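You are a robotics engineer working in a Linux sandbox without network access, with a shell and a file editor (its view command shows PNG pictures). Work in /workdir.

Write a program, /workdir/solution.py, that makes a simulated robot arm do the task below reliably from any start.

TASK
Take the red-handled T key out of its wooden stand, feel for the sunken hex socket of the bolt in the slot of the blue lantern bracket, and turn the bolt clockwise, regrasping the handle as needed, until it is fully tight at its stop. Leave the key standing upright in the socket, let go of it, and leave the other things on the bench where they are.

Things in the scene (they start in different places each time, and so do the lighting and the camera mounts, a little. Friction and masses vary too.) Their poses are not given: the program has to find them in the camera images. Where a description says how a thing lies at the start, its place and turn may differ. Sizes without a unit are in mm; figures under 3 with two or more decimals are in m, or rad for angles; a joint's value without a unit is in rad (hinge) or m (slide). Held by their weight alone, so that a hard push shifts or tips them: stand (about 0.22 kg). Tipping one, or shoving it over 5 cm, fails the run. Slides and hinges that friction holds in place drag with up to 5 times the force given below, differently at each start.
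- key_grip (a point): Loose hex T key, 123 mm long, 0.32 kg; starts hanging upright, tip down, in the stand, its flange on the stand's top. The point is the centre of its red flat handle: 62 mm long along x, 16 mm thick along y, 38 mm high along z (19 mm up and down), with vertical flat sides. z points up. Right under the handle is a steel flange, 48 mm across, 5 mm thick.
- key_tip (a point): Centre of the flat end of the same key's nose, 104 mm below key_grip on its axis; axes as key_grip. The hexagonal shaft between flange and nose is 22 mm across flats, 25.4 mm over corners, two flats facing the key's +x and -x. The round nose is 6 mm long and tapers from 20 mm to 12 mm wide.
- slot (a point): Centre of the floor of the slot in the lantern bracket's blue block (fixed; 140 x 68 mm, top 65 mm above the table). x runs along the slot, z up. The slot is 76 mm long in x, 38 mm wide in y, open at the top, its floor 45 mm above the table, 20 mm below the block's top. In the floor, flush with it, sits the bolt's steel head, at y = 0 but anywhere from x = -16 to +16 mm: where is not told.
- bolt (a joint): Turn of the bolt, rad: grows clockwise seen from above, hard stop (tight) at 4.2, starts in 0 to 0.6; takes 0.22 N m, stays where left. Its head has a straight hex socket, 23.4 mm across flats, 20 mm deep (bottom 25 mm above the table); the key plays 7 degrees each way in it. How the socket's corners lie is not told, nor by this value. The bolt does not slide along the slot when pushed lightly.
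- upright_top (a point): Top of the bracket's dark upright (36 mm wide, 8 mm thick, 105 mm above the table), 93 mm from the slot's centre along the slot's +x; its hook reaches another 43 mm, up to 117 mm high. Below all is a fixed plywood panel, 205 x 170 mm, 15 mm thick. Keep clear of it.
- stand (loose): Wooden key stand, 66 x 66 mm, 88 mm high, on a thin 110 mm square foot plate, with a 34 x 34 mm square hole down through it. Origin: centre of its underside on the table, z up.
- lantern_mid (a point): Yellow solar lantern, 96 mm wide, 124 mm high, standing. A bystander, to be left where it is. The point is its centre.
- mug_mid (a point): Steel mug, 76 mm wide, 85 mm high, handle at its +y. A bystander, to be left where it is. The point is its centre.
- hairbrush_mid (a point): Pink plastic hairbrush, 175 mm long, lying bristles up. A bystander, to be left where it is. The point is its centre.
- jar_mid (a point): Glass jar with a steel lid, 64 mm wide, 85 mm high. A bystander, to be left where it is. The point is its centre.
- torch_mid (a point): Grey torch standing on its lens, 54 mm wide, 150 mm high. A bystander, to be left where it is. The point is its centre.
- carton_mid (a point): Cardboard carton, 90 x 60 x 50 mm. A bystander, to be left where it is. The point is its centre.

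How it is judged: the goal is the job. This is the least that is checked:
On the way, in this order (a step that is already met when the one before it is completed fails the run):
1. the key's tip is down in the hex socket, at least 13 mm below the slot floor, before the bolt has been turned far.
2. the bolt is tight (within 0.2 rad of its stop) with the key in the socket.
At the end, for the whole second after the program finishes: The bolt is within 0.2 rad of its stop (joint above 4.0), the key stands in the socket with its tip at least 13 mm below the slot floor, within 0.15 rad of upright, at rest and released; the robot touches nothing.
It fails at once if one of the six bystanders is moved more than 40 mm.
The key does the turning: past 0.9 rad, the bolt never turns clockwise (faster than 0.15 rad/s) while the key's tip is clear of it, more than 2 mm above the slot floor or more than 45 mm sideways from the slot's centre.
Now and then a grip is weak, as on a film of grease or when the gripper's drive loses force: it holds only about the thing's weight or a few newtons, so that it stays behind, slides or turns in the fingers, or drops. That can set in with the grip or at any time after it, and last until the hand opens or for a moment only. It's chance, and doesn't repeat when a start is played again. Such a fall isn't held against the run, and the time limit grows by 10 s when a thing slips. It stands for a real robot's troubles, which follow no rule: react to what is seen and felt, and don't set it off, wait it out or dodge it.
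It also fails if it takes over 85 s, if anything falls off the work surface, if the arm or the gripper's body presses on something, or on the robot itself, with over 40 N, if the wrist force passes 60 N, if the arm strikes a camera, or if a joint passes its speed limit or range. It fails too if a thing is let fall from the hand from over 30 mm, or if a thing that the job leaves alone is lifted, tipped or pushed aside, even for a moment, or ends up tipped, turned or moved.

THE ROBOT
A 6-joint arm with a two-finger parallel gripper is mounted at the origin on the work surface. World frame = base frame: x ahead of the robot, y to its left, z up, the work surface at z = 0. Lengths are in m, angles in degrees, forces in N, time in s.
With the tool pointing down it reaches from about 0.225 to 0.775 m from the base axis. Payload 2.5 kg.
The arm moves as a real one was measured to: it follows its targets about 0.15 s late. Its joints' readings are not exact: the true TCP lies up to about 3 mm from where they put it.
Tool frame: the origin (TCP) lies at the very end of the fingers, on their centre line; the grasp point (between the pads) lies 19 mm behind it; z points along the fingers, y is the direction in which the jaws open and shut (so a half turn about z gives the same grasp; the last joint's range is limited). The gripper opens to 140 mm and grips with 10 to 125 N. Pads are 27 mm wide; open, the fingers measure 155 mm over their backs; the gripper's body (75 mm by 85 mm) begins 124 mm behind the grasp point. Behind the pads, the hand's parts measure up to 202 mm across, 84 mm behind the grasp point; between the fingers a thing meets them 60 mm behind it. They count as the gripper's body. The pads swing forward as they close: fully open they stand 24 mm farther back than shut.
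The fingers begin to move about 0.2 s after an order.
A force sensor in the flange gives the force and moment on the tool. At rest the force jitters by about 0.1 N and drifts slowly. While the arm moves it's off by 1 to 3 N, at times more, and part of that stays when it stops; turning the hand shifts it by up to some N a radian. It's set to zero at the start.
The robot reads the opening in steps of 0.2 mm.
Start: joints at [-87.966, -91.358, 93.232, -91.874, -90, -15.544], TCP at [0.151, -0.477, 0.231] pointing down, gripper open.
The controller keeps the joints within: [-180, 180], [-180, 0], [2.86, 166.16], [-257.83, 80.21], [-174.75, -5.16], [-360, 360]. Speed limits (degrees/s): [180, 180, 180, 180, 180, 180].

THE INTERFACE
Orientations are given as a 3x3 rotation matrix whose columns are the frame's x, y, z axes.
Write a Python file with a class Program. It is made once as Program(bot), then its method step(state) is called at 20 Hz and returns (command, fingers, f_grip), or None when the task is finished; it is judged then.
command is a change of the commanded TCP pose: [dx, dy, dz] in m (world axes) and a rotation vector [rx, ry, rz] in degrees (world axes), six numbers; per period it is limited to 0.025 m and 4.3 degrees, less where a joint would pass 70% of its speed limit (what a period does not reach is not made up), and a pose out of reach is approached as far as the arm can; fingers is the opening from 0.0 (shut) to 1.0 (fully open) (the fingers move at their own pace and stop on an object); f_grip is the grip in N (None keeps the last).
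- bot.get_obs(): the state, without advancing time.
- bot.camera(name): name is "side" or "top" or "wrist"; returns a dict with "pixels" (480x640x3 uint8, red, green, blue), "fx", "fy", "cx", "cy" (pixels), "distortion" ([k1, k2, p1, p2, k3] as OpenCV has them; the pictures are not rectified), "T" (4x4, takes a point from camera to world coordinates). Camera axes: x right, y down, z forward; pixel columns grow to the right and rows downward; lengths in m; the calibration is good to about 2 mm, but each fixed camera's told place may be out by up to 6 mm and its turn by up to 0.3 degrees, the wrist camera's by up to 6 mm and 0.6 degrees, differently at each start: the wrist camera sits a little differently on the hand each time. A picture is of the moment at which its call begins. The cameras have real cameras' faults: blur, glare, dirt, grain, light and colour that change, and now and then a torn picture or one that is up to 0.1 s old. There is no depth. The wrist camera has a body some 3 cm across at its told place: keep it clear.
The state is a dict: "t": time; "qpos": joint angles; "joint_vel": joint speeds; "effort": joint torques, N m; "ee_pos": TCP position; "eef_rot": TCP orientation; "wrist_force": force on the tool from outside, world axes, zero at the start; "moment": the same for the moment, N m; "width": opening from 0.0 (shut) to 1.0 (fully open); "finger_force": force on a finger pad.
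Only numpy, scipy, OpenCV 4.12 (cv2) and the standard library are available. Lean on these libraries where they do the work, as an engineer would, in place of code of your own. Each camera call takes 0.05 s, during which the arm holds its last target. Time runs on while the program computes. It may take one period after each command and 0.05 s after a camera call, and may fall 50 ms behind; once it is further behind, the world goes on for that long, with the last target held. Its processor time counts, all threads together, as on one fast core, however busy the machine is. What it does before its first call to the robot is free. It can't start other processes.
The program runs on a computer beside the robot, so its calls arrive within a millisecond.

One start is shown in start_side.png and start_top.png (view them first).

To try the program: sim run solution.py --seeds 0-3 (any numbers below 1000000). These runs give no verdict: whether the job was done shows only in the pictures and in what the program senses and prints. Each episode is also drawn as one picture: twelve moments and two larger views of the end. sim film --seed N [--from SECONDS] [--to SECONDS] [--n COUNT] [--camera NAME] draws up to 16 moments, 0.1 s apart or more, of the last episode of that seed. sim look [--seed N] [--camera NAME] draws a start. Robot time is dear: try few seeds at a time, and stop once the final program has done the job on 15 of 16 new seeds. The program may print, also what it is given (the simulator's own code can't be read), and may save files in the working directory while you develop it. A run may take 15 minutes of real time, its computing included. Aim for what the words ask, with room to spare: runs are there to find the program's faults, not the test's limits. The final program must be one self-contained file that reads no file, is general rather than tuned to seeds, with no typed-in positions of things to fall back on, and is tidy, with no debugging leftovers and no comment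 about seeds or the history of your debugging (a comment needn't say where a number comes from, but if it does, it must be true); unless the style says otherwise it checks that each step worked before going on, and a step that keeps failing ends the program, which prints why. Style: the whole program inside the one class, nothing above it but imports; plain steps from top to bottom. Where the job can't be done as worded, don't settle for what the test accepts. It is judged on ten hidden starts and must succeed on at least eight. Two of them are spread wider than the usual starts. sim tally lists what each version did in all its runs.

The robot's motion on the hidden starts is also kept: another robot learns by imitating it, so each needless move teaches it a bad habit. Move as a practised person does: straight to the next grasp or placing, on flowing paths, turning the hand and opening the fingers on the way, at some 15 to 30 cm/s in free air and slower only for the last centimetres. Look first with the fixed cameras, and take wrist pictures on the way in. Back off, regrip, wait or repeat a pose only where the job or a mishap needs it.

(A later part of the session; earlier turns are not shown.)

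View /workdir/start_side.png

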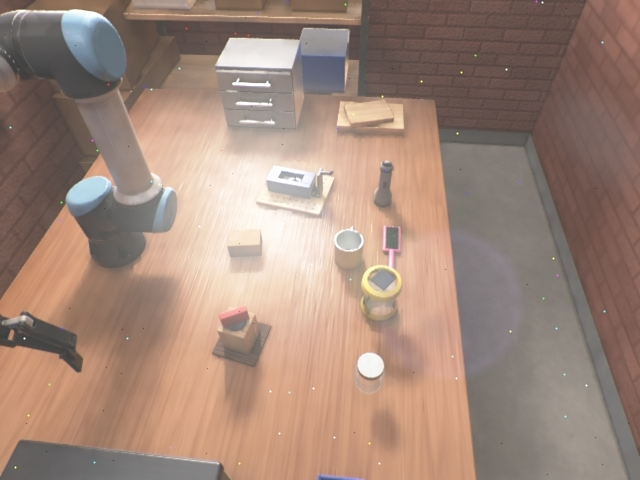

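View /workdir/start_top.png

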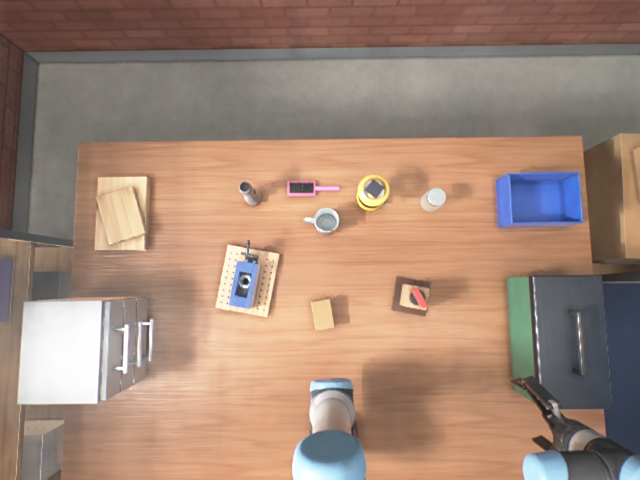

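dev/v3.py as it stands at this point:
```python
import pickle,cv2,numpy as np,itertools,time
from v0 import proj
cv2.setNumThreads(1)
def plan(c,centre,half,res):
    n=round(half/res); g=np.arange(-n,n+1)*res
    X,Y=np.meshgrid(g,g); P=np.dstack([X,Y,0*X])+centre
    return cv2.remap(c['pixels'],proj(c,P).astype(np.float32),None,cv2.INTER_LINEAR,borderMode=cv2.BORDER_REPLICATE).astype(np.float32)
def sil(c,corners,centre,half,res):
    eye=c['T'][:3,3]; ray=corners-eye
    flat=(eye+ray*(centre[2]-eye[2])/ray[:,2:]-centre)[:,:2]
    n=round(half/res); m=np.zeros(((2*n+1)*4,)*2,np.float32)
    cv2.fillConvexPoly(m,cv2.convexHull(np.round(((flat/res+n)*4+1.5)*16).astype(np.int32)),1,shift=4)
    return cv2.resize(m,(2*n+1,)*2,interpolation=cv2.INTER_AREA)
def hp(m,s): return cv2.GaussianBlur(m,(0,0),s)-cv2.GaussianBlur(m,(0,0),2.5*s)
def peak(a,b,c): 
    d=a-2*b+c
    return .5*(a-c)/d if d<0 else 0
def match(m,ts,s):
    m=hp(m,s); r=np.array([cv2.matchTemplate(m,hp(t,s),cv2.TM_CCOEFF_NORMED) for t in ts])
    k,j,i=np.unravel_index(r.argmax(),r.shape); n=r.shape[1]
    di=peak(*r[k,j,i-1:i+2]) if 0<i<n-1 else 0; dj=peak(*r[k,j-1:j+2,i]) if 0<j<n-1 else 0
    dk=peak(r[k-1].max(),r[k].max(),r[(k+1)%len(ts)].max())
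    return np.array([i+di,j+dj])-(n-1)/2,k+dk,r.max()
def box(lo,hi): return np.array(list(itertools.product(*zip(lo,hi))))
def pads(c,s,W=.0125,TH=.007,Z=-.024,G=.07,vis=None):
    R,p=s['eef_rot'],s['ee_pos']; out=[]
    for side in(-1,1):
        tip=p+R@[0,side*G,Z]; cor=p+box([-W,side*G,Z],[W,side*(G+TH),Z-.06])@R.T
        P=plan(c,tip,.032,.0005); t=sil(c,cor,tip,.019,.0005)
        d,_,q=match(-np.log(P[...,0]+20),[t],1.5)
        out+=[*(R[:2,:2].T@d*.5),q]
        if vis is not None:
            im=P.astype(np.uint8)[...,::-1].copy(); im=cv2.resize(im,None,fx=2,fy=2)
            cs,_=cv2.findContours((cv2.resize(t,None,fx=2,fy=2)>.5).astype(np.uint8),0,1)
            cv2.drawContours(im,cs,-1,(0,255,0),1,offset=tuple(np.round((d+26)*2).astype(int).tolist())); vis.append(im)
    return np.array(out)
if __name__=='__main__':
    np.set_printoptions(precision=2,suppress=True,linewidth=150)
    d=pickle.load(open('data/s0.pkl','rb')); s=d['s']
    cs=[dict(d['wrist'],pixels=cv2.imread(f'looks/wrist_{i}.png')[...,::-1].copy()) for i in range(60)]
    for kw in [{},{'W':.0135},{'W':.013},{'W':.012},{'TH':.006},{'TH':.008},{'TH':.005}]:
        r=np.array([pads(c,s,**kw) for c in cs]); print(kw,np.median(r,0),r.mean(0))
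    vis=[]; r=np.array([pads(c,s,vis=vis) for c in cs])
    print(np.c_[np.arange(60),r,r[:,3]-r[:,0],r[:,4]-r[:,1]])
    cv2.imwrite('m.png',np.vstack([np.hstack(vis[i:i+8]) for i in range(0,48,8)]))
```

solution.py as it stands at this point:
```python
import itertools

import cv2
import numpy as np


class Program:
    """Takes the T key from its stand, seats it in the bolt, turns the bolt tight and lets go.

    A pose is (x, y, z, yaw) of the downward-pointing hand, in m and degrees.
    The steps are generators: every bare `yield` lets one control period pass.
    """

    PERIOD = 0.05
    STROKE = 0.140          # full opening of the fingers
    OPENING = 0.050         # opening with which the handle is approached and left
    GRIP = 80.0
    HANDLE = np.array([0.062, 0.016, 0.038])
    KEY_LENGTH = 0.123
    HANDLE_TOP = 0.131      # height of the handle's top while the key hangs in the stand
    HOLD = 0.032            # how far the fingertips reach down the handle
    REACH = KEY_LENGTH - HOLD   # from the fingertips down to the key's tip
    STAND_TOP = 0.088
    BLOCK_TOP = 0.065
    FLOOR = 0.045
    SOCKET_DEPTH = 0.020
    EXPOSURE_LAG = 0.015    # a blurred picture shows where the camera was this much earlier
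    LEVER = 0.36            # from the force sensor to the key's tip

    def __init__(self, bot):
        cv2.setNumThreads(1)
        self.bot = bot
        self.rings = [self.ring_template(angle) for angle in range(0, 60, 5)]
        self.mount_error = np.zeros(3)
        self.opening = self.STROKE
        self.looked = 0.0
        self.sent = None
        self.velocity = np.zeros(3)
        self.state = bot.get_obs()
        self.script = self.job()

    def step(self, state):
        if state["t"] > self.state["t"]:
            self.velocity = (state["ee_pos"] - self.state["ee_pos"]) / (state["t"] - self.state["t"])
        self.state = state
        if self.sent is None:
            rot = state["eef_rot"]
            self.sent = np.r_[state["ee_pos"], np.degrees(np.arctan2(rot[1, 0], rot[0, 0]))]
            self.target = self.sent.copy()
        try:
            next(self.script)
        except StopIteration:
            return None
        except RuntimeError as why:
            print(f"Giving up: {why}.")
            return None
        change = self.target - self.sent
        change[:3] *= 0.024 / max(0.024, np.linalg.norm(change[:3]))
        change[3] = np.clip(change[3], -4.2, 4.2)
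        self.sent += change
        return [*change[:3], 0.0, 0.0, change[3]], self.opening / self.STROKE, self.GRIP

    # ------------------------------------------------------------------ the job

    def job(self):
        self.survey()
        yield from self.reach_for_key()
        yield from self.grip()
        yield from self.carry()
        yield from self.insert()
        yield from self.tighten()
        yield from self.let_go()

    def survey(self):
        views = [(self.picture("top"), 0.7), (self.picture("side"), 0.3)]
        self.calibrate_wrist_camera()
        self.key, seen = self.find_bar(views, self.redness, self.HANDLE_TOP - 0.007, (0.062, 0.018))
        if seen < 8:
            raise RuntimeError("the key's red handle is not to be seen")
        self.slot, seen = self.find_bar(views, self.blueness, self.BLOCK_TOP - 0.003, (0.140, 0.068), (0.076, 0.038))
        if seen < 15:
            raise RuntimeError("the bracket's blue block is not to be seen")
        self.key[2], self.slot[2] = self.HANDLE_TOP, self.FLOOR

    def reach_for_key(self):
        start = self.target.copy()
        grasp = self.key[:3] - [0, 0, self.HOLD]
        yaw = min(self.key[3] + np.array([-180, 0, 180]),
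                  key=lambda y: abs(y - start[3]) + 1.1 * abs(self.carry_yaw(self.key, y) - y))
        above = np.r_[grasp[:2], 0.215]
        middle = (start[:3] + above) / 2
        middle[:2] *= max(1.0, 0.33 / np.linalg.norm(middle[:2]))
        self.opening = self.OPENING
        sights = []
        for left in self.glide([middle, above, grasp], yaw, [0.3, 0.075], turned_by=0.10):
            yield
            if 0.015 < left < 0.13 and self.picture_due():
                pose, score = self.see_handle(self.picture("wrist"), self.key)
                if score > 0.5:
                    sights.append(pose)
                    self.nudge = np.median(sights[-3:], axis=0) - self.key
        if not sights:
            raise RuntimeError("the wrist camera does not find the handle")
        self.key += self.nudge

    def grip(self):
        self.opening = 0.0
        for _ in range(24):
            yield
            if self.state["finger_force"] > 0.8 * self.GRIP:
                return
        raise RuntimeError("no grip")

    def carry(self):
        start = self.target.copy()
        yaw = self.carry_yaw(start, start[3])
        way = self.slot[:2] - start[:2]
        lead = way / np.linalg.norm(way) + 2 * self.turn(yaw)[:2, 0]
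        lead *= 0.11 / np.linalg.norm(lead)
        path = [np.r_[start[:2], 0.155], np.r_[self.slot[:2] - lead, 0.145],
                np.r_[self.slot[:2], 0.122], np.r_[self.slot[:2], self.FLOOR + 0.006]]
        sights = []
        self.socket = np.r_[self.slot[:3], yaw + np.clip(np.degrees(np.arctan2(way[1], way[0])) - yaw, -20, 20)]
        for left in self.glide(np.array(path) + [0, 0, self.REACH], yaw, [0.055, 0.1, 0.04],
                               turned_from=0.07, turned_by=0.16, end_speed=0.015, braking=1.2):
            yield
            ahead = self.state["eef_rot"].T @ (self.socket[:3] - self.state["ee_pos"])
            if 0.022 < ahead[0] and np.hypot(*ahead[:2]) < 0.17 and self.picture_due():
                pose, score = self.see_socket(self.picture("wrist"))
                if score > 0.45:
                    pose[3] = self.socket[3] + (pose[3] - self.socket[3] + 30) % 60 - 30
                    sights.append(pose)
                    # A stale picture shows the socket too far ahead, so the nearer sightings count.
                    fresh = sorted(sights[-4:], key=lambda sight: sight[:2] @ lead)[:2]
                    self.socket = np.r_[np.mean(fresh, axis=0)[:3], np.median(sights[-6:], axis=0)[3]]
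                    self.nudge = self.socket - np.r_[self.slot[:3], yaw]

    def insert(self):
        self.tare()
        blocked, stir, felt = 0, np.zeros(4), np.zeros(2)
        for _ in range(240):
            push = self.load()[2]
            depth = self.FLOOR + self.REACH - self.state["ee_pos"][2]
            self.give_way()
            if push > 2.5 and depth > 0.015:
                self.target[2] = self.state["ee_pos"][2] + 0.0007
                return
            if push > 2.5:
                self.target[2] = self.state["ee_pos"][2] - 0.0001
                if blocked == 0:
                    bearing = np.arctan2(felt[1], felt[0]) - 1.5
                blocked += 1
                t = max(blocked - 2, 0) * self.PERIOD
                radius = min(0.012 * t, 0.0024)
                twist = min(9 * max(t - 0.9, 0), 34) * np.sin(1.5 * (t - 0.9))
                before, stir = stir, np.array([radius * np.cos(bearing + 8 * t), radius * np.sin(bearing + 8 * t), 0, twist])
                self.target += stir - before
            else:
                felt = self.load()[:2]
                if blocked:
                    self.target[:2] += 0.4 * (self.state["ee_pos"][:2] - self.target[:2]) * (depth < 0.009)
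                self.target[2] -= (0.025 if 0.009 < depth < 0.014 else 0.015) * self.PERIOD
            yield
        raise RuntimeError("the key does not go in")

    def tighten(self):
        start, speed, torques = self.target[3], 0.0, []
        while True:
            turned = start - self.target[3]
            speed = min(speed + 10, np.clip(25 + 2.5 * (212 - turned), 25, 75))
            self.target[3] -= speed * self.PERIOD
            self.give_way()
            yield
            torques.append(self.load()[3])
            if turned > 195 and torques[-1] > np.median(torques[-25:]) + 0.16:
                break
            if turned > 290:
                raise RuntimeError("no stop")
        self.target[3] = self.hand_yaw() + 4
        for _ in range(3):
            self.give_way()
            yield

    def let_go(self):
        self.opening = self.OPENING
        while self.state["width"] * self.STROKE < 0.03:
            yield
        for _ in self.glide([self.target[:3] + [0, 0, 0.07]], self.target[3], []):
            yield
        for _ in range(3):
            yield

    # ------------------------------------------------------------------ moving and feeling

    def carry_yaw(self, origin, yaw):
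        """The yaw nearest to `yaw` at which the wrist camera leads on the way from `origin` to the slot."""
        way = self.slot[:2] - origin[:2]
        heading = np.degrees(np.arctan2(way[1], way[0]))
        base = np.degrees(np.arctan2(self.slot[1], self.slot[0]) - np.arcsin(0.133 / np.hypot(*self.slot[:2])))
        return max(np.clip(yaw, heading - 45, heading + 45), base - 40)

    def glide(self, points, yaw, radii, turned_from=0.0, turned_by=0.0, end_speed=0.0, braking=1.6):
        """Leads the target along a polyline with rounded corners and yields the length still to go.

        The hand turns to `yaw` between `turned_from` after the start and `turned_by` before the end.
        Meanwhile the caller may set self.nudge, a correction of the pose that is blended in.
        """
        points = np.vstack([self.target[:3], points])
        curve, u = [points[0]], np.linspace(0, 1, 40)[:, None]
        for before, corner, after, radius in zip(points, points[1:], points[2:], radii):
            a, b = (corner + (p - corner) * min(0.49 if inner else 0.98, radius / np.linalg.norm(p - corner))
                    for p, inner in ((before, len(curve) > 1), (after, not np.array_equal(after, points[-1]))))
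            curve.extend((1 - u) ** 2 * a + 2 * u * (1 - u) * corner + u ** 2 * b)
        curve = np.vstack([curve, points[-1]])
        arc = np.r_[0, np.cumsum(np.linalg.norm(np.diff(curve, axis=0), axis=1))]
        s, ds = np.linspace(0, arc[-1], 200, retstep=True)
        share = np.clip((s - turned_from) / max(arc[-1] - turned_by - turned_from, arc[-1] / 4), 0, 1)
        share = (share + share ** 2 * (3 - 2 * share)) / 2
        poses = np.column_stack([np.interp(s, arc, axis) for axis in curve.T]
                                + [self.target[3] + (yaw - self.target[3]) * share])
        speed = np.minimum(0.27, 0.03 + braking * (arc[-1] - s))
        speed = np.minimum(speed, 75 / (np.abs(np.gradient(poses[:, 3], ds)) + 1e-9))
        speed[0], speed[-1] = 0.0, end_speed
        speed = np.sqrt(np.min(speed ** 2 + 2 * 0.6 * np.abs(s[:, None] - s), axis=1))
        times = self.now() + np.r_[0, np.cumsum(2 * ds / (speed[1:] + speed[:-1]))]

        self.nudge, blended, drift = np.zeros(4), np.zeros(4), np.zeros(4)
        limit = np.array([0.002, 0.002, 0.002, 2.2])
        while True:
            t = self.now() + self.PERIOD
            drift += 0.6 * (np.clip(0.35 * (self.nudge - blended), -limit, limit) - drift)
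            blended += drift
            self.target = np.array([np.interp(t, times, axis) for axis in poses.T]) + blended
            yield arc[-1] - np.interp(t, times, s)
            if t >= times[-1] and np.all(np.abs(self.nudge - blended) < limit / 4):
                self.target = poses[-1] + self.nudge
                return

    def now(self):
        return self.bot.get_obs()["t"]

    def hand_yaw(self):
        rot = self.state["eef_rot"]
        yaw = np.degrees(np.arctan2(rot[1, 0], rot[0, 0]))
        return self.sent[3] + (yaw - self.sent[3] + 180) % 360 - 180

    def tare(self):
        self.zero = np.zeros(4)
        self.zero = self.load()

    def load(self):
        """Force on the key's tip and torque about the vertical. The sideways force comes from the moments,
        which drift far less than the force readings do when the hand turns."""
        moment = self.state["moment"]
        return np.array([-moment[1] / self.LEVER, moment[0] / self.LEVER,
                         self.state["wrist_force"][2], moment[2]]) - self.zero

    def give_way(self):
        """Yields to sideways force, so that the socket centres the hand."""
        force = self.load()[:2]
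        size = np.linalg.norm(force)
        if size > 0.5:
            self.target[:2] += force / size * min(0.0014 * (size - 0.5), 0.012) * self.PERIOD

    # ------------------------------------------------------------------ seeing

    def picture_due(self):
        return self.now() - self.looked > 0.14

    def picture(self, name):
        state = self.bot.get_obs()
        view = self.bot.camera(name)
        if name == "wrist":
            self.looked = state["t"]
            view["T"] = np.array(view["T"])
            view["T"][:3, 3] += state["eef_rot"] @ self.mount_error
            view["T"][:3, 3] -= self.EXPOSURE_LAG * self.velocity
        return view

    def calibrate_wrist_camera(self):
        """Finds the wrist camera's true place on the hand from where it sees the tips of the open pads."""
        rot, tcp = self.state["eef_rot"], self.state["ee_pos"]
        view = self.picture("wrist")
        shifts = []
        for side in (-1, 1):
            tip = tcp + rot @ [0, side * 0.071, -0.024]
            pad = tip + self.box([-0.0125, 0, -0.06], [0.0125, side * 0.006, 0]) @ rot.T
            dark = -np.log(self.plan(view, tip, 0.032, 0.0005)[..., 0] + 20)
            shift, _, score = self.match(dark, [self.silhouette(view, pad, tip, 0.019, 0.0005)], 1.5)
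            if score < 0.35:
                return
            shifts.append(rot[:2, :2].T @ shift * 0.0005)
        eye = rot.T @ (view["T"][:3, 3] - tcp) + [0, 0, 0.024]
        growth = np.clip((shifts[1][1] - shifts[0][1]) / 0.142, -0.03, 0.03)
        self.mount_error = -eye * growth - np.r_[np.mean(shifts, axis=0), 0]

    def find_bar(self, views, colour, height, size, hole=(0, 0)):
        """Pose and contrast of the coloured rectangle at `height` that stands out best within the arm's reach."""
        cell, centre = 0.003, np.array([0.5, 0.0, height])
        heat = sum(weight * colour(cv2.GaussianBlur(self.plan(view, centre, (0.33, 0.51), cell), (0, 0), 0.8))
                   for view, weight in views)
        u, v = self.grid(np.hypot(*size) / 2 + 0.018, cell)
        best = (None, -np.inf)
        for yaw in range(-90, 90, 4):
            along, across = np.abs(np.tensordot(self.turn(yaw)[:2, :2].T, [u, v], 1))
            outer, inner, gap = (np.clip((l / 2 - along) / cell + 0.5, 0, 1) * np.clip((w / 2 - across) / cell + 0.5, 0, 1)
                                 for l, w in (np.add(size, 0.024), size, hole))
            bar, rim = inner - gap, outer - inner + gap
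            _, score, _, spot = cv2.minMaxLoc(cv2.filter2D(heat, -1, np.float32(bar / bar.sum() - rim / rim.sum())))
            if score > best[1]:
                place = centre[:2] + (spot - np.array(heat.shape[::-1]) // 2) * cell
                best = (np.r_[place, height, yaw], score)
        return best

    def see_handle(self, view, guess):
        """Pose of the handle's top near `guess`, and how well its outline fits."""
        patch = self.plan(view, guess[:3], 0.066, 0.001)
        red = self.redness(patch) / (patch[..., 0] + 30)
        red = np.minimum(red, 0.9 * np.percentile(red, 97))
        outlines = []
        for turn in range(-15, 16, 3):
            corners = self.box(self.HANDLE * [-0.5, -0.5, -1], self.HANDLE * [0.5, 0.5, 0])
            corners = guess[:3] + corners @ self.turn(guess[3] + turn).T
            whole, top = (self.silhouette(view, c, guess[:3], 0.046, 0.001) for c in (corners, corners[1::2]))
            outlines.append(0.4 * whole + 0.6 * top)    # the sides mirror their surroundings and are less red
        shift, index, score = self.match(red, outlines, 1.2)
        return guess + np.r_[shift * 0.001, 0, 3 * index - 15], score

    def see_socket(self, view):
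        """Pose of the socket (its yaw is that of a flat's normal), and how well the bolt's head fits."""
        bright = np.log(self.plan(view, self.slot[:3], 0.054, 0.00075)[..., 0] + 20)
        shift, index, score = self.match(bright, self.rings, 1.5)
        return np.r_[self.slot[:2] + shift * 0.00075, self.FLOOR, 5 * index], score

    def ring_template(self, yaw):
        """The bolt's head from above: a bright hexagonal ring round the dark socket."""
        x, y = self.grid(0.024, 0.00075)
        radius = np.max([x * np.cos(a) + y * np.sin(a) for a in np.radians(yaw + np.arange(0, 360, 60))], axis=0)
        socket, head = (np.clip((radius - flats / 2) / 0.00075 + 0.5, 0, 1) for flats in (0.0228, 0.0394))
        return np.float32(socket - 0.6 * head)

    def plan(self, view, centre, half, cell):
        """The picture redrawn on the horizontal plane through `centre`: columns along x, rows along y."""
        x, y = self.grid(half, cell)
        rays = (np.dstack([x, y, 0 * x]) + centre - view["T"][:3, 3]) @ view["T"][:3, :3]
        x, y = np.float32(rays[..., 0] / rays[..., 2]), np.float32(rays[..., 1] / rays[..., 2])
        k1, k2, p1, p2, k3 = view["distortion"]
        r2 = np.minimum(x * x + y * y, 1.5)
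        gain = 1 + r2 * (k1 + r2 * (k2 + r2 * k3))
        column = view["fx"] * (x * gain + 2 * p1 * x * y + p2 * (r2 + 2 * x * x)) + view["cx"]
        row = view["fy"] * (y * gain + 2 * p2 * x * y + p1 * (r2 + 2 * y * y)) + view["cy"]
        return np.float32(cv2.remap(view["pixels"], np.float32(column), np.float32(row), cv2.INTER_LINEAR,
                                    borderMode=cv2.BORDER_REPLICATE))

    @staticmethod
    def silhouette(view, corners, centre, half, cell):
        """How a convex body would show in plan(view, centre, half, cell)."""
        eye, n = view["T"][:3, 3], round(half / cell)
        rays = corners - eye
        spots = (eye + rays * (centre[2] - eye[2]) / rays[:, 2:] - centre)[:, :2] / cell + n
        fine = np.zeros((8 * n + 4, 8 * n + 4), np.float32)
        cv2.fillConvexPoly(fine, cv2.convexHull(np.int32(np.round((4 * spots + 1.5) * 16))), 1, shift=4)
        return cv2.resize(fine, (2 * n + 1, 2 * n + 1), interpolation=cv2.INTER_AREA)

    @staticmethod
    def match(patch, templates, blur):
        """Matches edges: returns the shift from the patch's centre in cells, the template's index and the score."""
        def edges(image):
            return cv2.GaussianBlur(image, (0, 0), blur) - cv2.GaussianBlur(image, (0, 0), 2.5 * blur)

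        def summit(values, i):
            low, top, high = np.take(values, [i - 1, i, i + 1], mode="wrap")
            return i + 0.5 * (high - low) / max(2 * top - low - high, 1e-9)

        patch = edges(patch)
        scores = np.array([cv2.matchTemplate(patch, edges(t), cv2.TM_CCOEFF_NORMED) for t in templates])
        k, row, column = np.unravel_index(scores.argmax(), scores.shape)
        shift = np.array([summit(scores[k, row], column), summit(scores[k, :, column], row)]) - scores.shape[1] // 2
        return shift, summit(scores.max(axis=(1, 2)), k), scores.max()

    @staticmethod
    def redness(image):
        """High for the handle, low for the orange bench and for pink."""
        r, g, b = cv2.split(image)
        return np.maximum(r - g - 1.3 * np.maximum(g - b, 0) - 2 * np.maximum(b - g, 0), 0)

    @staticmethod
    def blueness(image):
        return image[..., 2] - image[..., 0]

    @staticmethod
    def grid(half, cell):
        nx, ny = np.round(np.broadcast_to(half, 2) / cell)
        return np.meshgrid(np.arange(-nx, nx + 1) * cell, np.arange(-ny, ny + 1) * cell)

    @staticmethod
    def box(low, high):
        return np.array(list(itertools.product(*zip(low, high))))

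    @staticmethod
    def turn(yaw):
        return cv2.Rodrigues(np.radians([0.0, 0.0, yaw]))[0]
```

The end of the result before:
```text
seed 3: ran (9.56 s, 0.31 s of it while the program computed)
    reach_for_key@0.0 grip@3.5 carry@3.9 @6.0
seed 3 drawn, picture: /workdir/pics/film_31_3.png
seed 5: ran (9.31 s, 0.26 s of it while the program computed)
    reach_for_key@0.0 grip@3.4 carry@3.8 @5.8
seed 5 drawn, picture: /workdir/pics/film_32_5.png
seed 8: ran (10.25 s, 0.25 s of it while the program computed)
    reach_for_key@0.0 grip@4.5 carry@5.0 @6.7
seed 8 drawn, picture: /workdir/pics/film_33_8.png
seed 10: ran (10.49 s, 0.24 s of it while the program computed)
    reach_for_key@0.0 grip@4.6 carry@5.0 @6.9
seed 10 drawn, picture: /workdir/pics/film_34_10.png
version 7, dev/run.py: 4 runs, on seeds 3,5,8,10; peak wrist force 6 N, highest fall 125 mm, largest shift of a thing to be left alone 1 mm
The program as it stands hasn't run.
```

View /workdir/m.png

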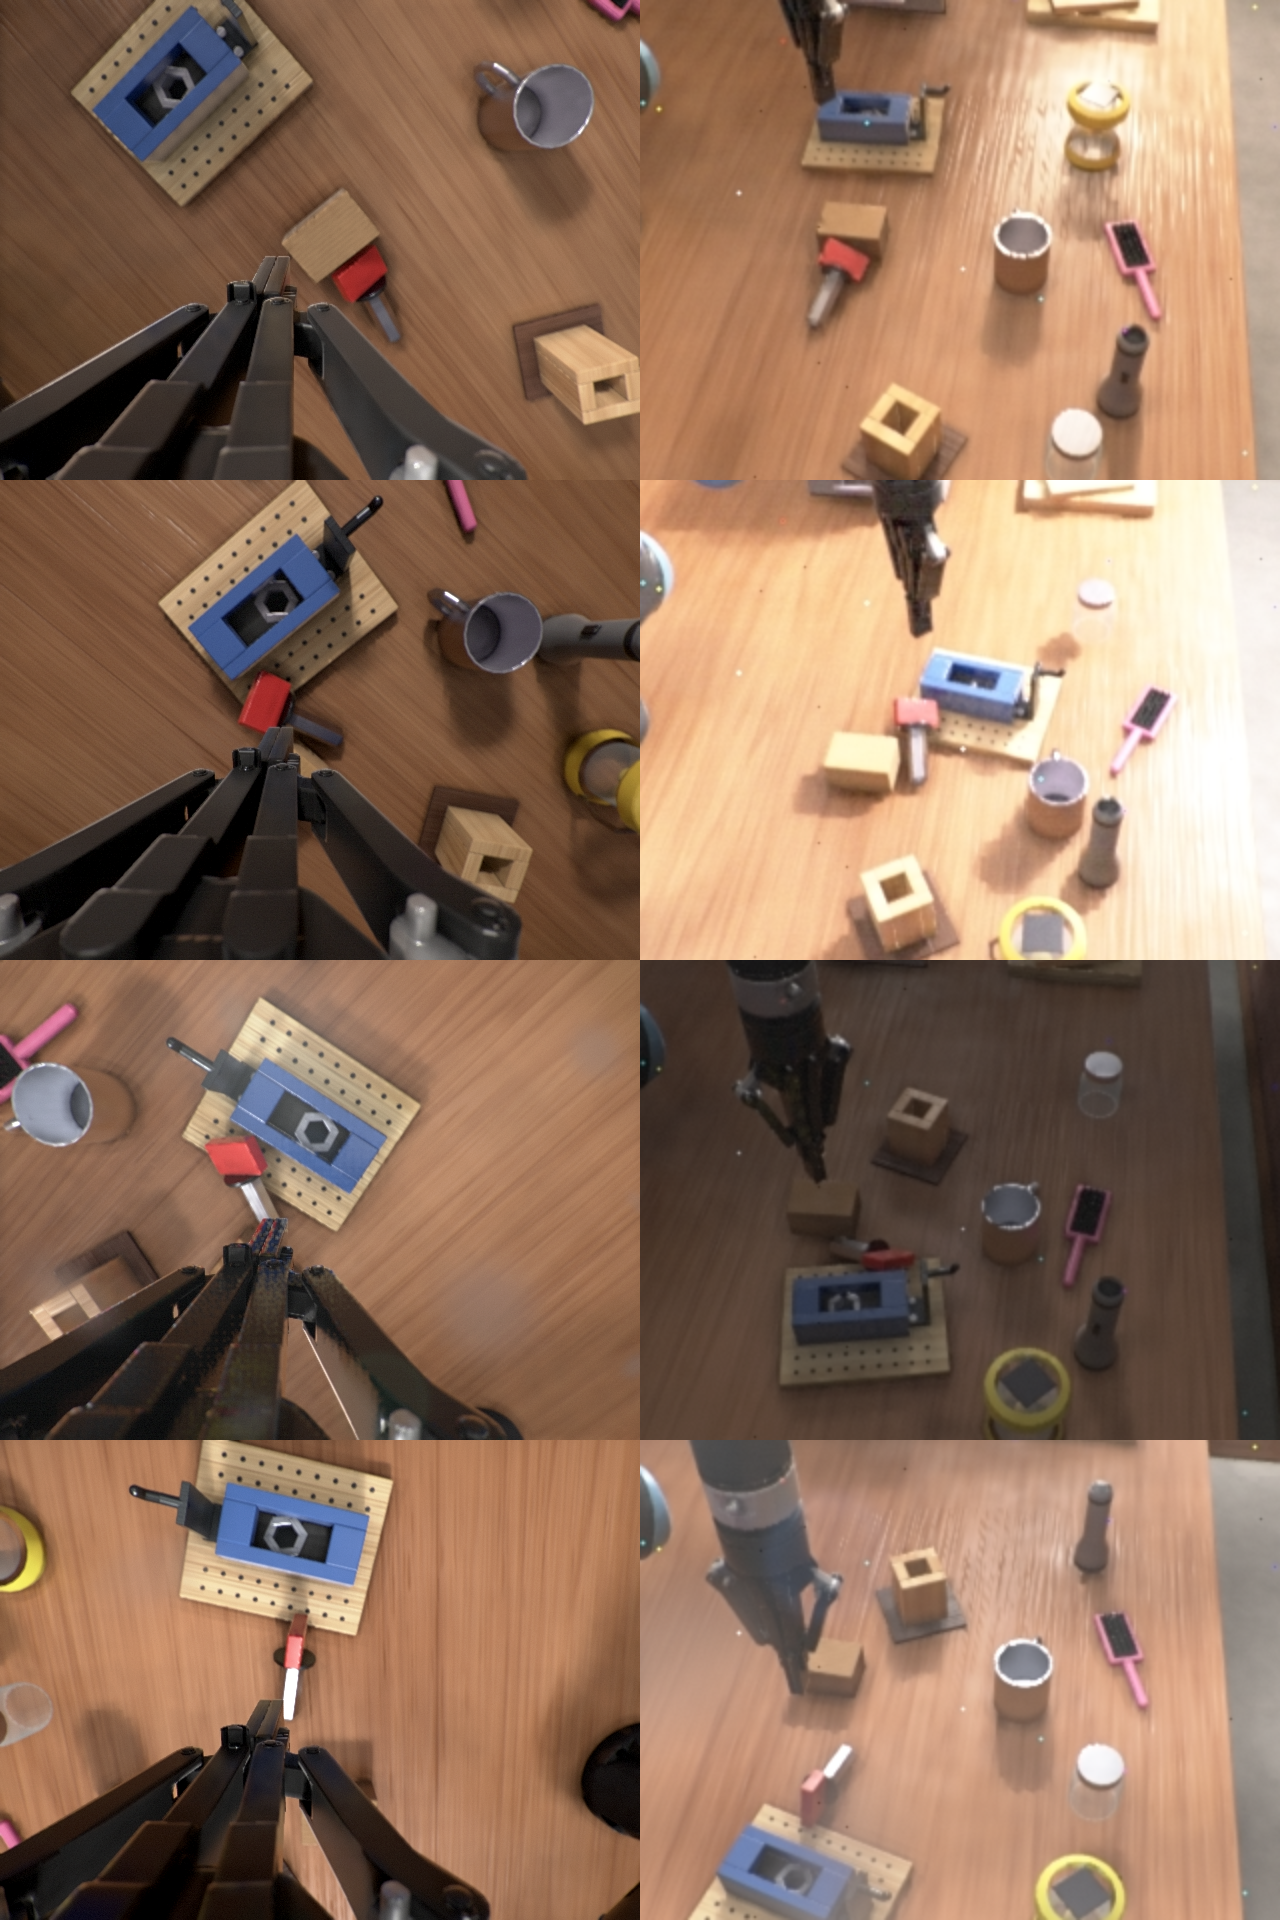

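```bash
cd /workdir; python - <<'E'
s=open('solution.py').read()
tail=s[s.index("    def calibrate_wrist_camera"):]
head='''import itertools

import cv2
import numpy as np


class Program:
    """Takes the T key from its stand, seats it in the bolt, turns the bolt tight and lets go.

    A pose is (x, y, z, yaw) in m and degrees; the hand always points down. The key's pose is that of its
    handle's top. The steps are generators in which every bare `yield` lets one control period pass;
    they steer the robot by setting self.target and self.opening.
    """

    PERIOD = 0.05
    TRIES = 4
    STROKE = 0.140              # full opening of the fingers
    OPENING = 0.050             # opening with which the handle is approached and left
    GRIP = 80.0
    TOUCH = 2.5                 # upward force that means that the key rests on something
    LEVER = 0.36                # from the force sensor to the key's tip
    HANDLE = np.array([0.062, 0.016, 0.038])
    KEY_LENGTH = 0.123
    HOLD = 0.032                # how far the fingertips reach down the handle
    REACH = KEY_LENGTH - HOLD   # from the fingertips down to the key's tip
    STAND_TOP = 0.088
    HANDLE_TOP = 0.131          # while the key hangs in the stand
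    BLOCK_TOP = 0.065
    SLOT_FLOOR = 0.045
    SOCKET_BOTTOM = 0.025

    def __init__(self, bot):
        cv2.setNumThreads(1)
        self.bot = bot
        self.rings = [self.ring_template(yaw) for yaw in range(0, 60, 5)]
        self.mount_error = np.zeros(3)
        self.zero = np.zeros(4)
        self.opening = self.STROKE
        self.last_look = 0.0
        self.sent = None
        self.script = self.job()

    def step(self, state):
        self.state = state
        if self.sent is None:
            self.sent = np.r_[state["ee_pos"], self.bearing(state["eef_rot"][:, 0])]
            self.target = self.sent.copy()
        try:
            next(self.script)
        except StopIteration:
            return None
        except RuntimeError as why:
            print(f"Giving up: {why}.")
            return None
        change = self.target - self.sent
        change[:3] *= 0.024 / max(0.024, np.linalg.norm(change[:3]))
        change[3] = np.clip(change[3], -4.2, 4.2)
        self.sent += change
        return [*change[:3], 0.0, 0.0, change[3]], self.opening / self.STROKE, self.GRIP

    # ---------------------------------------------------------------- the job

    def job(self):
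        self.calibrate_wrist_camera()
        self.survey()

        yield from self.reach_for_key()
        if not (yield from self.close_fingers()):
            yield from self.regrip(self.key)

        for _ in range(self.TRIES):
            if (yield from self.carry()):
                break
            yield from self.regrip(self.key)
        else:
            raise RuntimeError("the key keeps slipping back into its stand")

        for _ in range(self.TRIES):
            if (yield from self.insert()):
                break
            yield from self.regrip(self.key_in_socket())
        else:
            raise RuntimeError("the key does not reach the bottom of the socket")

        yield from self.tighten()
        yield from self.let_go()

    def survey(self):
        """Finds the key and the slot with the fixed cameras."""
        for _ in range(self.TRIES):
            views = [(self.picture("top"), 0.6), (self.picture("side"), 0.4)]
            self.key, red = self.find_bar(views, self.redness, self.HANDLE_TOP - 0.007, (0.062, 0.018))
            self.slot, blue = self.find_bar(views, self.blueness, self.BLOCK_TOP - 0.003,
                                            (0.140, 0.068), hole=(0.076, 0.038))
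            if red > 10 and blue > 15:
                self.key[2], self.slot[2] = self.HANDLE_TOP, self.SLOT_FLOOR
                return
        raise RuntimeError("the fixed cameras do not show both the red handle and the blue block")

    def reach_for_key(self):
        """Brings the fingers down astride the handle, corrected by wrist pictures on the way in."""
        start = self.target.copy()
        yaw = min(self.key[3] + np.array([-180, 0, 180]),
                  key=lambda y: abs(y - start[3]) + 1.1 * abs(self.carry_yaw(y) - y))
        self.key[3] = yaw
        above = self.key[:3] + [0, 0, 0.085]
        midway = (start[:3] + above) / 2
        midway[:2] *= max(1.0, 0.33 / np.linalg.norm(midway[:2]))   # keeps clear of the arm's base
        self.opening = self.OPENING
        sightings = []
        for left in self.glide([midway, above, self.key[:3] - [0, 0, self.HOLD]], yaw, [0.3, 0.075], turn_end=0.10):
            yield
            if 0.015 < left < 0.13 and self.picture_due():
                pose, fit = self.see_handle(self.picture("wrist"), self.key)
                if fit > 0.5:
                    sightings.append(pose)
                    self.nudge = np.median(sightings[-3:], axis=0) - self.key
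        self.key += self.nudge

    def carry(self):
        """Draws the key out and brings its tip just above the socket, sighting that on the way in.
        False if the grip failed early and the key is back in its stand."""
        yaw = self.carry_yaw(self.target[3])
        way = self.slot[:2] - self.key[:2]
        lead = way / np.linalg.norm(way) + 2 * self.rotation(yaw)[:2, 0]
        lead /= np.linalg.norm(lead)
        tip_path = np.array([[*self.target[:2], 0.165], [*(self.slot[:2] - 0.11 * lead), 0.160],
                             [*self.slot[:2], 0.120], [*self.slot[:2], self.SLOT_FLOOR + 0.003]])
        # Of the six yaws that fit the socket, the one nearest to this is taken.
        liked = max(yaw + np.clip(self.bearing(way) - yaw, -20, 20), self.least_yaw())
        self.socket = np.r_[self.slot[:3], liked]
        sightings, slipped = [], False
        self.zero += self.load()
        for left in self.glide(tip_path + [0, 0, self.REACH], yaw, [0.06, 0.1, 0.04],
                               turn_start=0.07, turn_end=0.16, braking=1.3, end_speed=0.018):
            yield
            hand = self.hand()
            from_stand, to_socket = (np.linalg.norm(hand[:2] - place[:2]) for place in (self.key, self.socket))
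            if self.hand_is_empty():
                if min(from_stand, to_socket) > 0.06:
                    raise RuntimeError("the key slipped from the fingers and fell on the bench")
                return to_socket < from_stand
            slipped = slipped or not self.grip_is_firm()
            if slipped and from_stand < 0.01 and hand[2] - self.REACH < self.STAND_TOP - 0.015:
                yield from self.put_back()
                return False
            if slipped and left < self.HOLD:    # the key may hang lower than it did: go on by feel
                break
            if left < 0.06 and self.load()[2] > 2 * self.TOUCH:
                self.target[2] = hand[2]
                break
            self.zero += 0.4 * self.load()
            if to_socket < 0.17 and self.rotation(hand[3])[:, 0] @ (self.socket - hand)[:3] > 0.022 and self.picture_due():
                pose, fit = self.see_socket(self.picture("wrist"))
                if fit > 0.42:
                    pose[3] = self.socket[3] + (pose[3] - self.socket[3] + 30) % 60 - 30
                    sightings.append(pose)
                    self.socket = np.median(sightings[-4:], axis=0)
                    # A stale picture shows the socket too far ahead, so the nearer sightings count for more.
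                    self.socket[:2] += lead * np.percentile((sightings[-4:] - self.socket)[:, :2] @ lead, 33)
                    self.nudge = self.socket - np.r_[self.slot[:3], yaw]
        return True

    def insert(self):
        """Feels the key down to the bottom of the socket. False if it has to be gripped anew there."""
        for _ in range(2 * self.TRIES):
            sideways = yield from self.press(self.SOCKET_BOTTOM + self.REACH - 0.008)
            if self.hand_is_empty():
                return False
            if self.hand()[2] - self.REACH < self.SOCKET_BOTTOM + 0.004:
                self.target[2] = self.hand()[2] + 0.0007
                return True
            if not (yield from self.feel_around(sideways)):
                return False
        raise RuntimeError("the key keeps catching on its way into the socket")

    def feel_around(self, sideways):
        """Slides the resting key about under light pressure until it sinks (True), or until it turns out
        to be in the socket already or to have left the fingers (False).

        It first follows the push that the nose's taper gave it, then circles. If that is not enough it also
        twists to and fro, and the circle stretches along the slot for as long as the tip slides freely.
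        """
        level, axes = self.hand()[2], self.rotation(self.slot[3])[:2, :2]
        phase = np.radians(self.bearing(axes.T @ sideways))
        radius, offset, t = 0.0, np.zeros(4), 0.0
        for _ in range(round(20 / self.PERIOD)):
            load = self.load()
            if self.hand_is_empty() or abs(load[3]) > 0.15:
                self.target = self.hand()
                return False
            if self.hand()[2] < level - 0.001:
                return True
            self.give_way()
            if load[2] < self.TOUCH:
                self.target[2] -= 0.012 * self.PERIOD
                self.target[:2] += 0.4 * (self.hand() - self.target)[:2]
            else:
                self.target[2] = self.hand()[2] - 0.0001
                t += self.PERIOD
                if t < 0.31:
                    radius += 0.008 * self.PERIOD
                else:
                    phase += 0.02 * self.PERIOD / radius
                if t > 1.3:
                    growth = 0.004 if np.linalg.norm(load[:2]) < 4 else -0.012
                    radius = np.clip(radius + growth * self.PERIOD, 0.0024, 0.02)
                twist = -34 * np.arcsin(np.sin(0.6 * max(t - 1.3, 0))) / (np.pi / 2)
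                spot = axes @ [radius * np.cos(phase), min(radius, 0.0045) * np.sin(phase)]
                self.target -= offset
                offset = np.r_[spot, 0, twist]
                self.target += offset
            yield
        raise RuntimeError("the socket is not to be felt")

    def tighten(self):
        """Turns clockwise until the torque rises above the bolt's drag: fast until the stop can first come."""
        start, speed, regrips = self.target[3], 0.0, 0
        torques, key = [0.0], self.key_in_socket()
        while (turned := start - self.target[3]) < 266:     # the bolt's whole travel, the key's play, the arm's lag
            speed = min(speed + 10, np.clip(25 + 2.5 * (215 - turned), 25, 75))
            self.target[3] -= speed * self.PERIOD
            self.give_way()
            yield
            if self.gap() > self.HANDLE[1] + 0.002 or self.state["finger_force"] < 0.4 * self.GRIP:
                regrips += 1
                if regrips > self.TRIES:
                    raise RuntimeError("the handle keeps turning in the fingers")
                self.target[3], speed = self.hand()[3], 0.0
                yield from self.regrip(key)
                continue
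            key = self.key_in_socket()
            torque, drag = self.load()[3], np.median(torques[-12:])
            if turned > 185 and torque > drag + 0.16:
                break
            if 60 < turned < 70 and drag < 0.08:
                raise RuntimeError("the key turns without driving the bolt")
            if torque > 0.6 * drag:
                torques.append(torque)
        self.target[3] = self.hand()[3] + 3     # takes the strain off the key

    def let_go(self):
        """Opens, rises clear of the handle and checks that the key is left standing."""
        key = self.key_in_socket()
        yield from self.open_fingers()
        yield from self.move_to(self.target + [0, 0, 0.07, 0])
        self.look_at_handle(key)

    # ---------------------------------------------------------------- gripping

    def close_fingers(self):
        """True once the handle is held firmly."""
        self.opening = 0.0
        for _ in range(14):
            yield
            if self.grip_is_firm():
                return True
        return False

    def open_fingers(self):
        self.opening = self.OPENING
        for _ in range(20):
            yield
            if self.gap() > 0.03:
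                return
        raise RuntimeError("the fingers do not open")

    def regrip(self, key):
        """Takes a fresh grip on the key, which should be standing near the pose `key`."""
        for _ in range(self.TRIES):
            yield from self.open_fingers()
            yield from self.move_to(np.r_[key[:2], min(self.target[2], key[2] + 0.02), key[3]])
            key[:] = self.look_at_handle(key)
            yield from self.move_to(key - [0, 0, self.HOLD, 0])
            if (yield from self.close_fingers()):
                return
        raise RuntimeError("the fingers get no firm grip on the handle")

    def put_back(self):
        """Lowers the half-drawn key until it hangs in the stand again."""
        yield from self.move_to(np.r_[self.key[:2], min(self.target[2], self.key[2]), self.key[3]])
        yield from self.press(self.key[2] - self.HOLD)

    def gap(self):
        return self.state["width"] * self.STROKE

    def grip_is_firm(self):
        return 0.010 < self.gap() < self.HANDLE[1] and self.state["finger_force"] > 0.93 * self.GRIP

    def hand_is_empty(self):
        return self.gap() < 0.008

    def key_in_socket(self):
        hand = self.hand()
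        return np.r_[hand[:2], self.SOCKET_BOTTOM + self.KEY_LENGTH, hand[3]]

    # ---------------------------------------------------------------- moving and feeling

    def hand(self):
        """The measured pose, its yaw counted on like the commanded one."""
        yaw = self.bearing(self.state["eef_rot"][:, 0])
        return np.r_[self.state["ee_pos"], self.sent[3] + (yaw - self.sent[3] + 180) % 360 - 180]

    def least_yaw(self):
        """The least yaw over the slot that leaves the last joint room for finding the hex and the whole turn."""
        first_joint = self.bearing(self.slot) - np.degrees(np.arcsin(0.133 / np.hypot(*self.slot[:2])))
        return first_joint - 30

    def carry_yaw(self, yaw):
        """The yaw nearest to `yaw` at which the wrist camera leads on the way to the slot."""
        heading = self.bearing(self.slot - self.key)
        return max(np.clip(yaw, heading - 45, heading + 45), self.least_yaw())

    def glide(self, points, yaw, radii=(), turn_start=0.0, turn_end=0.0, braking=1.6, end_speed=0.0):
        """Leads the target through `points`, corners rounded by `radii`, and yields the length still to go.

        The hand turns to `yaw`, beginning `turn_start` along the path and done `turn_end` before its end.
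        Meanwhile the caller may set self.nudge, a correction of the pose, which is blended in.
        """
        points = np.vstack([self.target[:3], points])
        curve, u = [points[0]], np.linspace(0, 1, 40)[:, None]
        for corner, after, radius in zip(points[1:], points[2:], radii):
            a, b = (corner + (end - corner) * min(share, radius / np.linalg.norm(end - corner))
                    for end, share in ((curve[-1], 0.99), (after, 0.7)))
            curve.extend((1 - u) ** 2 * a + 2 * u * (1 - u) * corner + u ** 2 * b)
        curve = np.vstack([curve, points[-1]])
        arc = np.r_[0, np.cumsum(np.linalg.norm(np.diff(curve, axis=0), axis=1) + 1e-6)]
        s, ds = np.linspace(0, arc[-1], 200, retstep=True)
        share = np.clip((s - turn_start) / (s[-1] - turn_start - turn_end), 0, 1)
        share = (share + share ** 2 * (3 - 2 * share)) / 2
        poses = np.column_stack([np.interp(s, arc, axis) for axis in curve.T]
                                + [self.target[3] + (yaw - self.target[3]) * share])

        speed = np.minimum(0.27, 0.03 + braking * (s[-1] - s))
        speed = np.minimum(speed, 75 / (np.abs(np.gradient(poses[:, 3], ds)) + 1e-9))    # 75 degrees/s
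        speed[0], speed[-1] = 0.0, end_speed
        speed = np.sqrt(np.min(speed ** 2 + 2 * 0.6 * np.abs(s[:, None] - s), axis=1))    # 0.6 m/s^2
        times = self.now() + np.r_[0, np.cumsum(2 * ds / (speed[1:] + speed[:-1]))]

        self.nudge, blended, rate = np.zeros((3, 4))
        most = np.array([0.002, 0.002, 0.002, 2.2])
        while True:
            t = self.now() + self.PERIOD
            rate += 0.6 * (np.clip(0.35 * (self.nudge - blended), -most, most) - rate)
            blended += rate
            self.target = np.array([np.interp(t, times, axis) for axis in poses.T]) + blended
            yield s[-1] - np.interp(t, times, s)
            if t >= times[-1] and np.all(np.abs(self.nudge - blended) < most / 4):
                self.target = poses[-1] + self.nudge
                return

    def move_to(self, pose):
        """Moves straight to `pose` and lets the arm catch up."""
        for _ in self.glide([pose[:3]], pose[3], braking=6.0):
            yield
        for _ in range(3):
            yield

    def press(self, lowest):
        """Sinks slowly until the key rests on something; returns the sideways force felt just before."""
        sideways = np.zeros(2)
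        while self.load()[2] < self.TOUCH and self.target[2] > lowest and not self.hand_is_empty():
            sideways = self.load()[:2]
            self.target[2] -= 0.018 * self.PERIOD
            self.give_way()
            yield
        self.target[2] = self.hand()[2]
        return sideways

    def give_way(self):
        """Yields to sideways force, so that the socket centres the hand."""
        force = self.load()[:2]
        size = np.linalg.norm(force)
        if size > 0.5:
            self.target[:2] += force / size * min(0.0014 * (size - 0.5), 0.012) * self.PERIOD

    def load(self):
        """Force on the key's tip and torque about the vertical. The sideways force is taken from the moments,
        which drift far less than the force readings do when the hand turns."""
        moment = self.state["moment"]
        return np.array([-moment[1] / self.LEVER, moment[0] / self.LEVER,
                         self.state["wrist_force"][2], moment[2]]) - self.zero

    def now(self):
        return self.bot.get_obs()["t"]

    # ---------------------------------------------------------------- seeing

    def picture_due(self):
        return self.now() - self.last_look > 0.14

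    def picture(self, name):
        self.last_look = self.now()
        view = self.bot.camera(name)
        if name == "wrist":
            view["T"] = np.array(view["T"])
            view["T"][:3, 3] += self.state["eef_rot"] @ self.mount_error
        return view

    def look_at_handle(self, key):
        """The pose of the key that should be standing near `key`, seen with the hand at rest."""
        for _ in range(self.TRIES):
            pose, fit = self.see_handle(self.picture("wrist"), key)
            if fit > 0.45:
                return pose
        raise RuntimeError("the key is not standing upright where it should be")

'''
tail=tail.replace("self.turn(","self.rotation(").replace("def turn(yaw)","def rotation(yaw)").replace("self.FLOOR","self.SLOT_FLOOR")
tail+='''
    @staticmethod
    def bearing(vector):
        return np.degrees(np.arctan2(vector[1], vector[0]))
'''
open('solution.py','w').write(head+tail)
E
cat > dev/v9.py <<'E'
import pickle,sys,cv2,glob,numpy as np
sys.path.insert(0,'.')
from solution import Program
P=Program(None); np.set_printoptions(precision=3,suppress=True,linewidth=170)
def two(views,col,h,size,hole=(0,0)):
    a,s=P.find_bar(views,col,h,size,hole)
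    def col2(im):
        m=col(im).copy(); c=((a[:2]-[.5,0])/.003+np.array(m.shape[::-1])//2).round().astype(int)
        cv2.circle(m,tuple(c.tolist()),int((size[0]*.6+.035)/.003),float(np.median(m)),-1); return m
    b,s2=P.find_bar(views,col2,h,size,hole)
    return f'{a[[0,1,3]]} {s:5.1f} | {b[:2]} {s2:5.1f}'
seen=set()
for f in sorted(glob.glob('data/s*.pkl'))+sorted(glob.glob('data/L*.pkl')):
    n=f[6:-4]
    if n in seen: continue
    seen.add(n); d=pickle.load(open(f,'rb'))
    if f[5]=='L': d={c['name']:c for c in d[1][:3]}
    v=[(d['top'],.6),(d['side'],.4)]
    print(f'{n:4}',two(v,P.redness,.124,(.062,.018)),'  ',two(v,P.blueness,.062,(.14,.068),(.076,.038)))
d=pickle.load(open('data/s0.pkl','rb'))
for i in range(40):
    print(i,*[two([(dict(d[n],pixels=cv2.imread(f'looks/{n}_{i}.png')[...,::-1].copy()),1)],P.redness,.124,(.062,.018)) for n in('top','side')],sep='    ')
E
python dev/v9.py
```

```text
0    [ 0.407  0.345 70.   ]  51.9 | [0.746 0.021]  16.0    [  0.428  -0.153 -22.   ]  70.2 | [0.698 0.036]  21.7
1    [  0.545  -0.24  -10.   ]  58.6 | [0.566 0.51 ]  10.5    [ 0.41   0.099 22.   ]  69.9 | [0.713 0.051]  25.1
11   [  0.437   0.306 -30.   ]  29.1 | [ 0.707 -0.036]   9.5    [  0.401  -0.264 -22.   ]  64.8 | [ 0.752 -0.234]  16.9
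18   [ 0.365 -0.306  6.   ]  63.1 | [0.749 0.126]   9.4    [  0.578   0.189 -18.   ]  49.5 | [ 0.734 -0.039]  16.6
2    [  0.497   0.177 -62.   ]  61.7 | [0.773 0.018]  29.5    [  0.56   -0.159 -18.   ]  67.3 | [ 0.83  -0.093]  21.2
22   [ 0.461 -0.315 22.   ]  66.0 | [0.728 0.027]  14.8    [0.473 0.354 6.   ]  67.6 | [0.71  0.048]  25.4
32   [ 0.56  -0.243 42.   ]  61.1 | [ 0.692 -0.021]  14.7    [ 0.494  0.381 -6.   ]  44.2 | [ 0.566 -0.258]  14.1
37   [  0.611  -0.192 -34.   ]  68.5 | [0.8   0.033]  15.1    [ 0.527  0.102 10.   ]  61.5 | [ 0.638 -0.003]  19.7
39   [  0.434  -0.165 -50.   ]  50.9 | [0.74  0.012]  15.0    [  0.545   0.252 -10.   ]  55.7 | [ 0.83  -0.288]  18.1
9    [  0.533  -0.294 -30.   ]  58.4 | [0.743 0.012]  14.5    [ 0.431  0.318 14.   ]  60.3 | [ 0.83  -0.105]  19.9
10   [ 0.5    0.159 30.   ]  59.2 | [0.794 0.06 ]  15.0    [  0.422  -0.309 -18.   ]  68.6 | [0.83  0.126]  27.2
3    [  0.533  -0.273 -30.   ]  75.8 | [ 0.8   -0.021]  16.4    [0.362 0.258 2.   ]  61.3 | [0.83  0.075]  24.2
4    [  0.596   0.3   -30.   ]  50.3 | [0.728 0.012]  19.3    [  0.521  -0.141 -18.   ]  68.2 | [ 0.83  -0.093]  25.6
5    [  0.506  -0.252 -66.   ]  71.4 | [0.752 0.12 ]   8.6    [  0.548   0.108 -10.   ]  75.0 | [ 0.659 -0.039]  18.1
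6    [  0.455   0.297 -46.   ]  67.2 | [0.716 0.072]  17.2    [ 0.473 -0.252 -6.   ]  63.8 | [0.713 0.039]  26.5
7    [ 0.392 -0.171  2.   ]  56.2 | [0.695 0.117]  15.9    [  0.554   0.222 -14.   ]  56.4 | [0.686 0.078]  18.0
8    [  0.497   0.153 -42.   ]  50.1 | [0.713 0.075]  15.4    [ 0.467 -0.159 14.   ]  49.8 | [0.704 0.039]  17.5
0    [ 0.407  0.345 70.   ]  72.1 | [0.701 0.096]  20.8    [  0.401   0.306 -74.   ]  36.2 | [ 0.713 -0.003]  23.1
1    [  0.542  -0.234 -10.   ]  94.0 | [0.764 0.135]  17.1    [  0.551  -0.261 -18.   ]  61.9 | [ 0.746 -0.006]  26.2
2    [  0.5     0.156 -62.   ]  74.4 | [ 0.785 -0.003]  35.6    [  0.506   0.141 -66.   ]  45.1 | [ 0.812 -0.051]  21.8
3    [  0.551  -0.267 -30.   ]  87.2 | [0.764 0.057]  25.0    [  0.524  -0.282 -34.   ]  61.3 | [ 0.767 -0.063]  33.0
4    [  0.569   0.309 -30.   ]  77.0 | [0.719 0.021]  31.2    [  0.734  -0.048 -70.   ]  40.7 | [0.572 0.3  ]  32.5
5    [  0.518  -0.24  -66.   ]  79.7 | [0.755 0.132]  14.4    [  0.521  -0.276 -66.   ]  63.8 | [ 0.794 -0.072]  14.1
6    [  0.44    0.315 -46.   ]  88.3 | [0.704 0.084]  31.1    [  0.455   0.285 -50.   ]  43.4 | [ 0.77  -0.003]  24.1
7    [ 0.383 -0.189  2.   ]  66.8 | [0.692 0.096]  26.1    [ 0.404 -0.177 -6.   ]  40.4 | [0.758 0.015]  16.6
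8    [  0.5    0.15 -42.  ]  73.1 | [ 0.71  -0.039]  27.5    [  0.485   0.144 -46.   ]  15.9 | [ 0.71  -0.147]  10.2
9    [  0.518  -0.306 -34.   ]  66.0 | [0.725 0.042]  19.4    [  0.527  -0.321 -30.   ]  58.7 | [ 0.743 -0.021]  18.6
10    [ 0.491  0.126 34.   ]  85.6 | [0.74  0.078]  22.8    [ 0.479  0.186 22.   ]  20.9 | [0.743 0.048]  18.2
11    [  0.455   0.282 -30.   ]  24.7 | [0.746 0.033]   8.7    [  0.434   0.303 -30.   ]  43.5 | [ 0.713 -0.117]  18.9
12    [  0.521  -0.18  -50.   ]  83.9 | [0.797 0.102]  22.0    [  0.512  -0.168 -54.   ]  65.3 | [0.761 0.048]  22.4
13    [  0.584  -0.18  -46.   ]  83.9 | [0.743 0.03 ]  26.2    [  0.56   -0.165 -50.   ]  68.0 | [0.776 0.048]  18.4
14    [ 0.536 -0.207 58.   ]  92.4 | [ 0.743 -0.021]  23.1    [ 0.542 -0.189 62.   ]  55.4 | [ 0.737 -0.027]  14.4
15    [0.35 0.24 6.  ]  82.0 | [0.707 0.   ]  23.0    [0.371 0.222 2.   ]  51.7 | [ 0.719 -0.024]  23.6
16    [ 0.449 -0.36  10.   ]  84.8 | [0.728 0.093]  29.2    [ 0.467 -0.33   6.   ]  55.2 | [0.776 0.03 ]  28.1
17    [  0.491   0.219 -18.   ]  77.4 | [0.725 0.099]  23.5    [  0.515   0.195 -14.   ]  31.5 | [ 0.731 -0.054]  22.6
18    [ 0.383 -0.309 10.   ]  66.0 | [0.761 0.111]  16.0    [ 0.347 -0.318  2.   ]  60.2 | [0.755 0.   ]  13.3
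19    [ 0.371 -0.27  -6.   ]  66.7 | [0.725 0.033]  29.4    [  0.377  -0.291 -10.   ]  59.1 | [ 0.794 -0.063]  17.5
20    [ 0.566 -0.264 18.   ]  73.5 | [0.758 0.138]  15.2    [ 0.581 -0.279 10.   ]  53.9 | [ 0.749 -0.012]  17.7
21    [0.542 0.159 6.   ]  77.5 | [0.758 0.081]  26.7    [0.506 0.153 2.   ]  23.5 | [ 0.794 -0.006]  21.6
22    [ 0.485 -0.324 26.   ]  75.8 | [0.734 0.111]  25.1    [ 0.455 -0.33  18.   ]  50.9 | [ 0.734 -0.045]  20.4
23    [  0.551   0.21  -78.   ]  81.6 | [ 0.758 -0.03 ]  35.8    [  0.59    0.174 -78.   ]  24.7 | [ 0.83  -0.018]  16.8
24    [  0.422  -0.261 -18.   ]  77.7 | [0.758 0.006]  49.5    [  0.422  -0.267 -22.   ]  58.6 | [ 0.788 -0.003]  22.9
25    [ 0.347  0.279 26.   ]  83.1 | [0.749 0.111]  25.7    [ 0.323  0.285 26.   ]  35.1 | [ 0.752 -0.075]  18.6
26    [ 0.548  0.144 18.   ]  75.0 | [0.794 0.036]  13.7    [ 0.548  0.15  14.   ]  55.9 | [ 0.779 -0.081]  10.9
27    [ 0.617 -0.222 -2.   ]  89.4 | [0.746 0.027]  28.2    [ 0.602 -0.228  2.   ]  51.4 | [ 0.749 -0.069]  21.1
28    [ 0.521  0.276 42.   ]  67.5 | [0.767 0.045]  28.9    [ 0.524  0.276 50.   ]  25.1 | [ 0.782 -0.057]  20.3
29    [ 0.431  0.153 18.   ]  86.9 | [0.719 0.114]  48.9    [ 0.47   0.168 10.   ]  29.8 | [0.761 0.024]  10.5
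30    [ 0.446  0.342 34.   ]  86.9 | [0.725 0.123]  21.5    [ 0.476  0.324 26.   ]  50.3 | [0.746 0.   ]  25.9
31    [  0.578  -0.351 -14.   ]  86.3 | [0.752 0.105]  24.1    [  0.572  -0.36  -22.   ]  46.0 | [ 0.779 -0.072]   7.6
32    [ 0.56  -0.279 42.   ]  69.1 | [ 0.698 -0.048]  24.9    [ 0.563 -0.258 38.   ]  51.1 | [ 0.773 -0.084]  23.6
33    [  0.527  -0.18  -42.   ]  83.5 | [ 0.779 -0.009]  31.3    [  0.521  -0.159 -42.   ]  14.0 | [ 0.74  -0.237]   8.0
34    [ 0.35   0.288 66.   ]  67.8 | [0.713 0.024]  45.1    [ 0.362  0.291 70.   ]  28.0 | [0.71  0.006]  20.5
35    [ 0.551 -0.309 58.   ]  81.4 | [0.752 0.126]  25.3    [ 0.536 -0.3   58.   ]  57.8 | [ 0.776 -0.09 ]  12.8
36    [ 0.479  0.291 34.   ]  80.2 | [0.722 0.102]  23.9    [ 0.503  0.231 30.   ]  47.5 | [ 0.761 -0.09 ]  23.3
37    [  0.62   -0.192 -30.   ]  72.9 | [0.806 0.057]  22.3    [  0.599  -0.204 -38.   ]  67.9 | [ 0.773 -0.024]  25.8
38    [  0.563   0.081 -10.   ]  81.8 | [0.716 0.012]  28.4    [  0.551   0.063 -10.   ]  46.4 | [0.725 0.006]  25.5
39    [  0.416  -0.171 -54.   ]  48.4 | [0.752 0.114]  18.0    [  0.431  -0.192 -54.   ]  54.9 | [ 0.785 -0.018]  12.6
```

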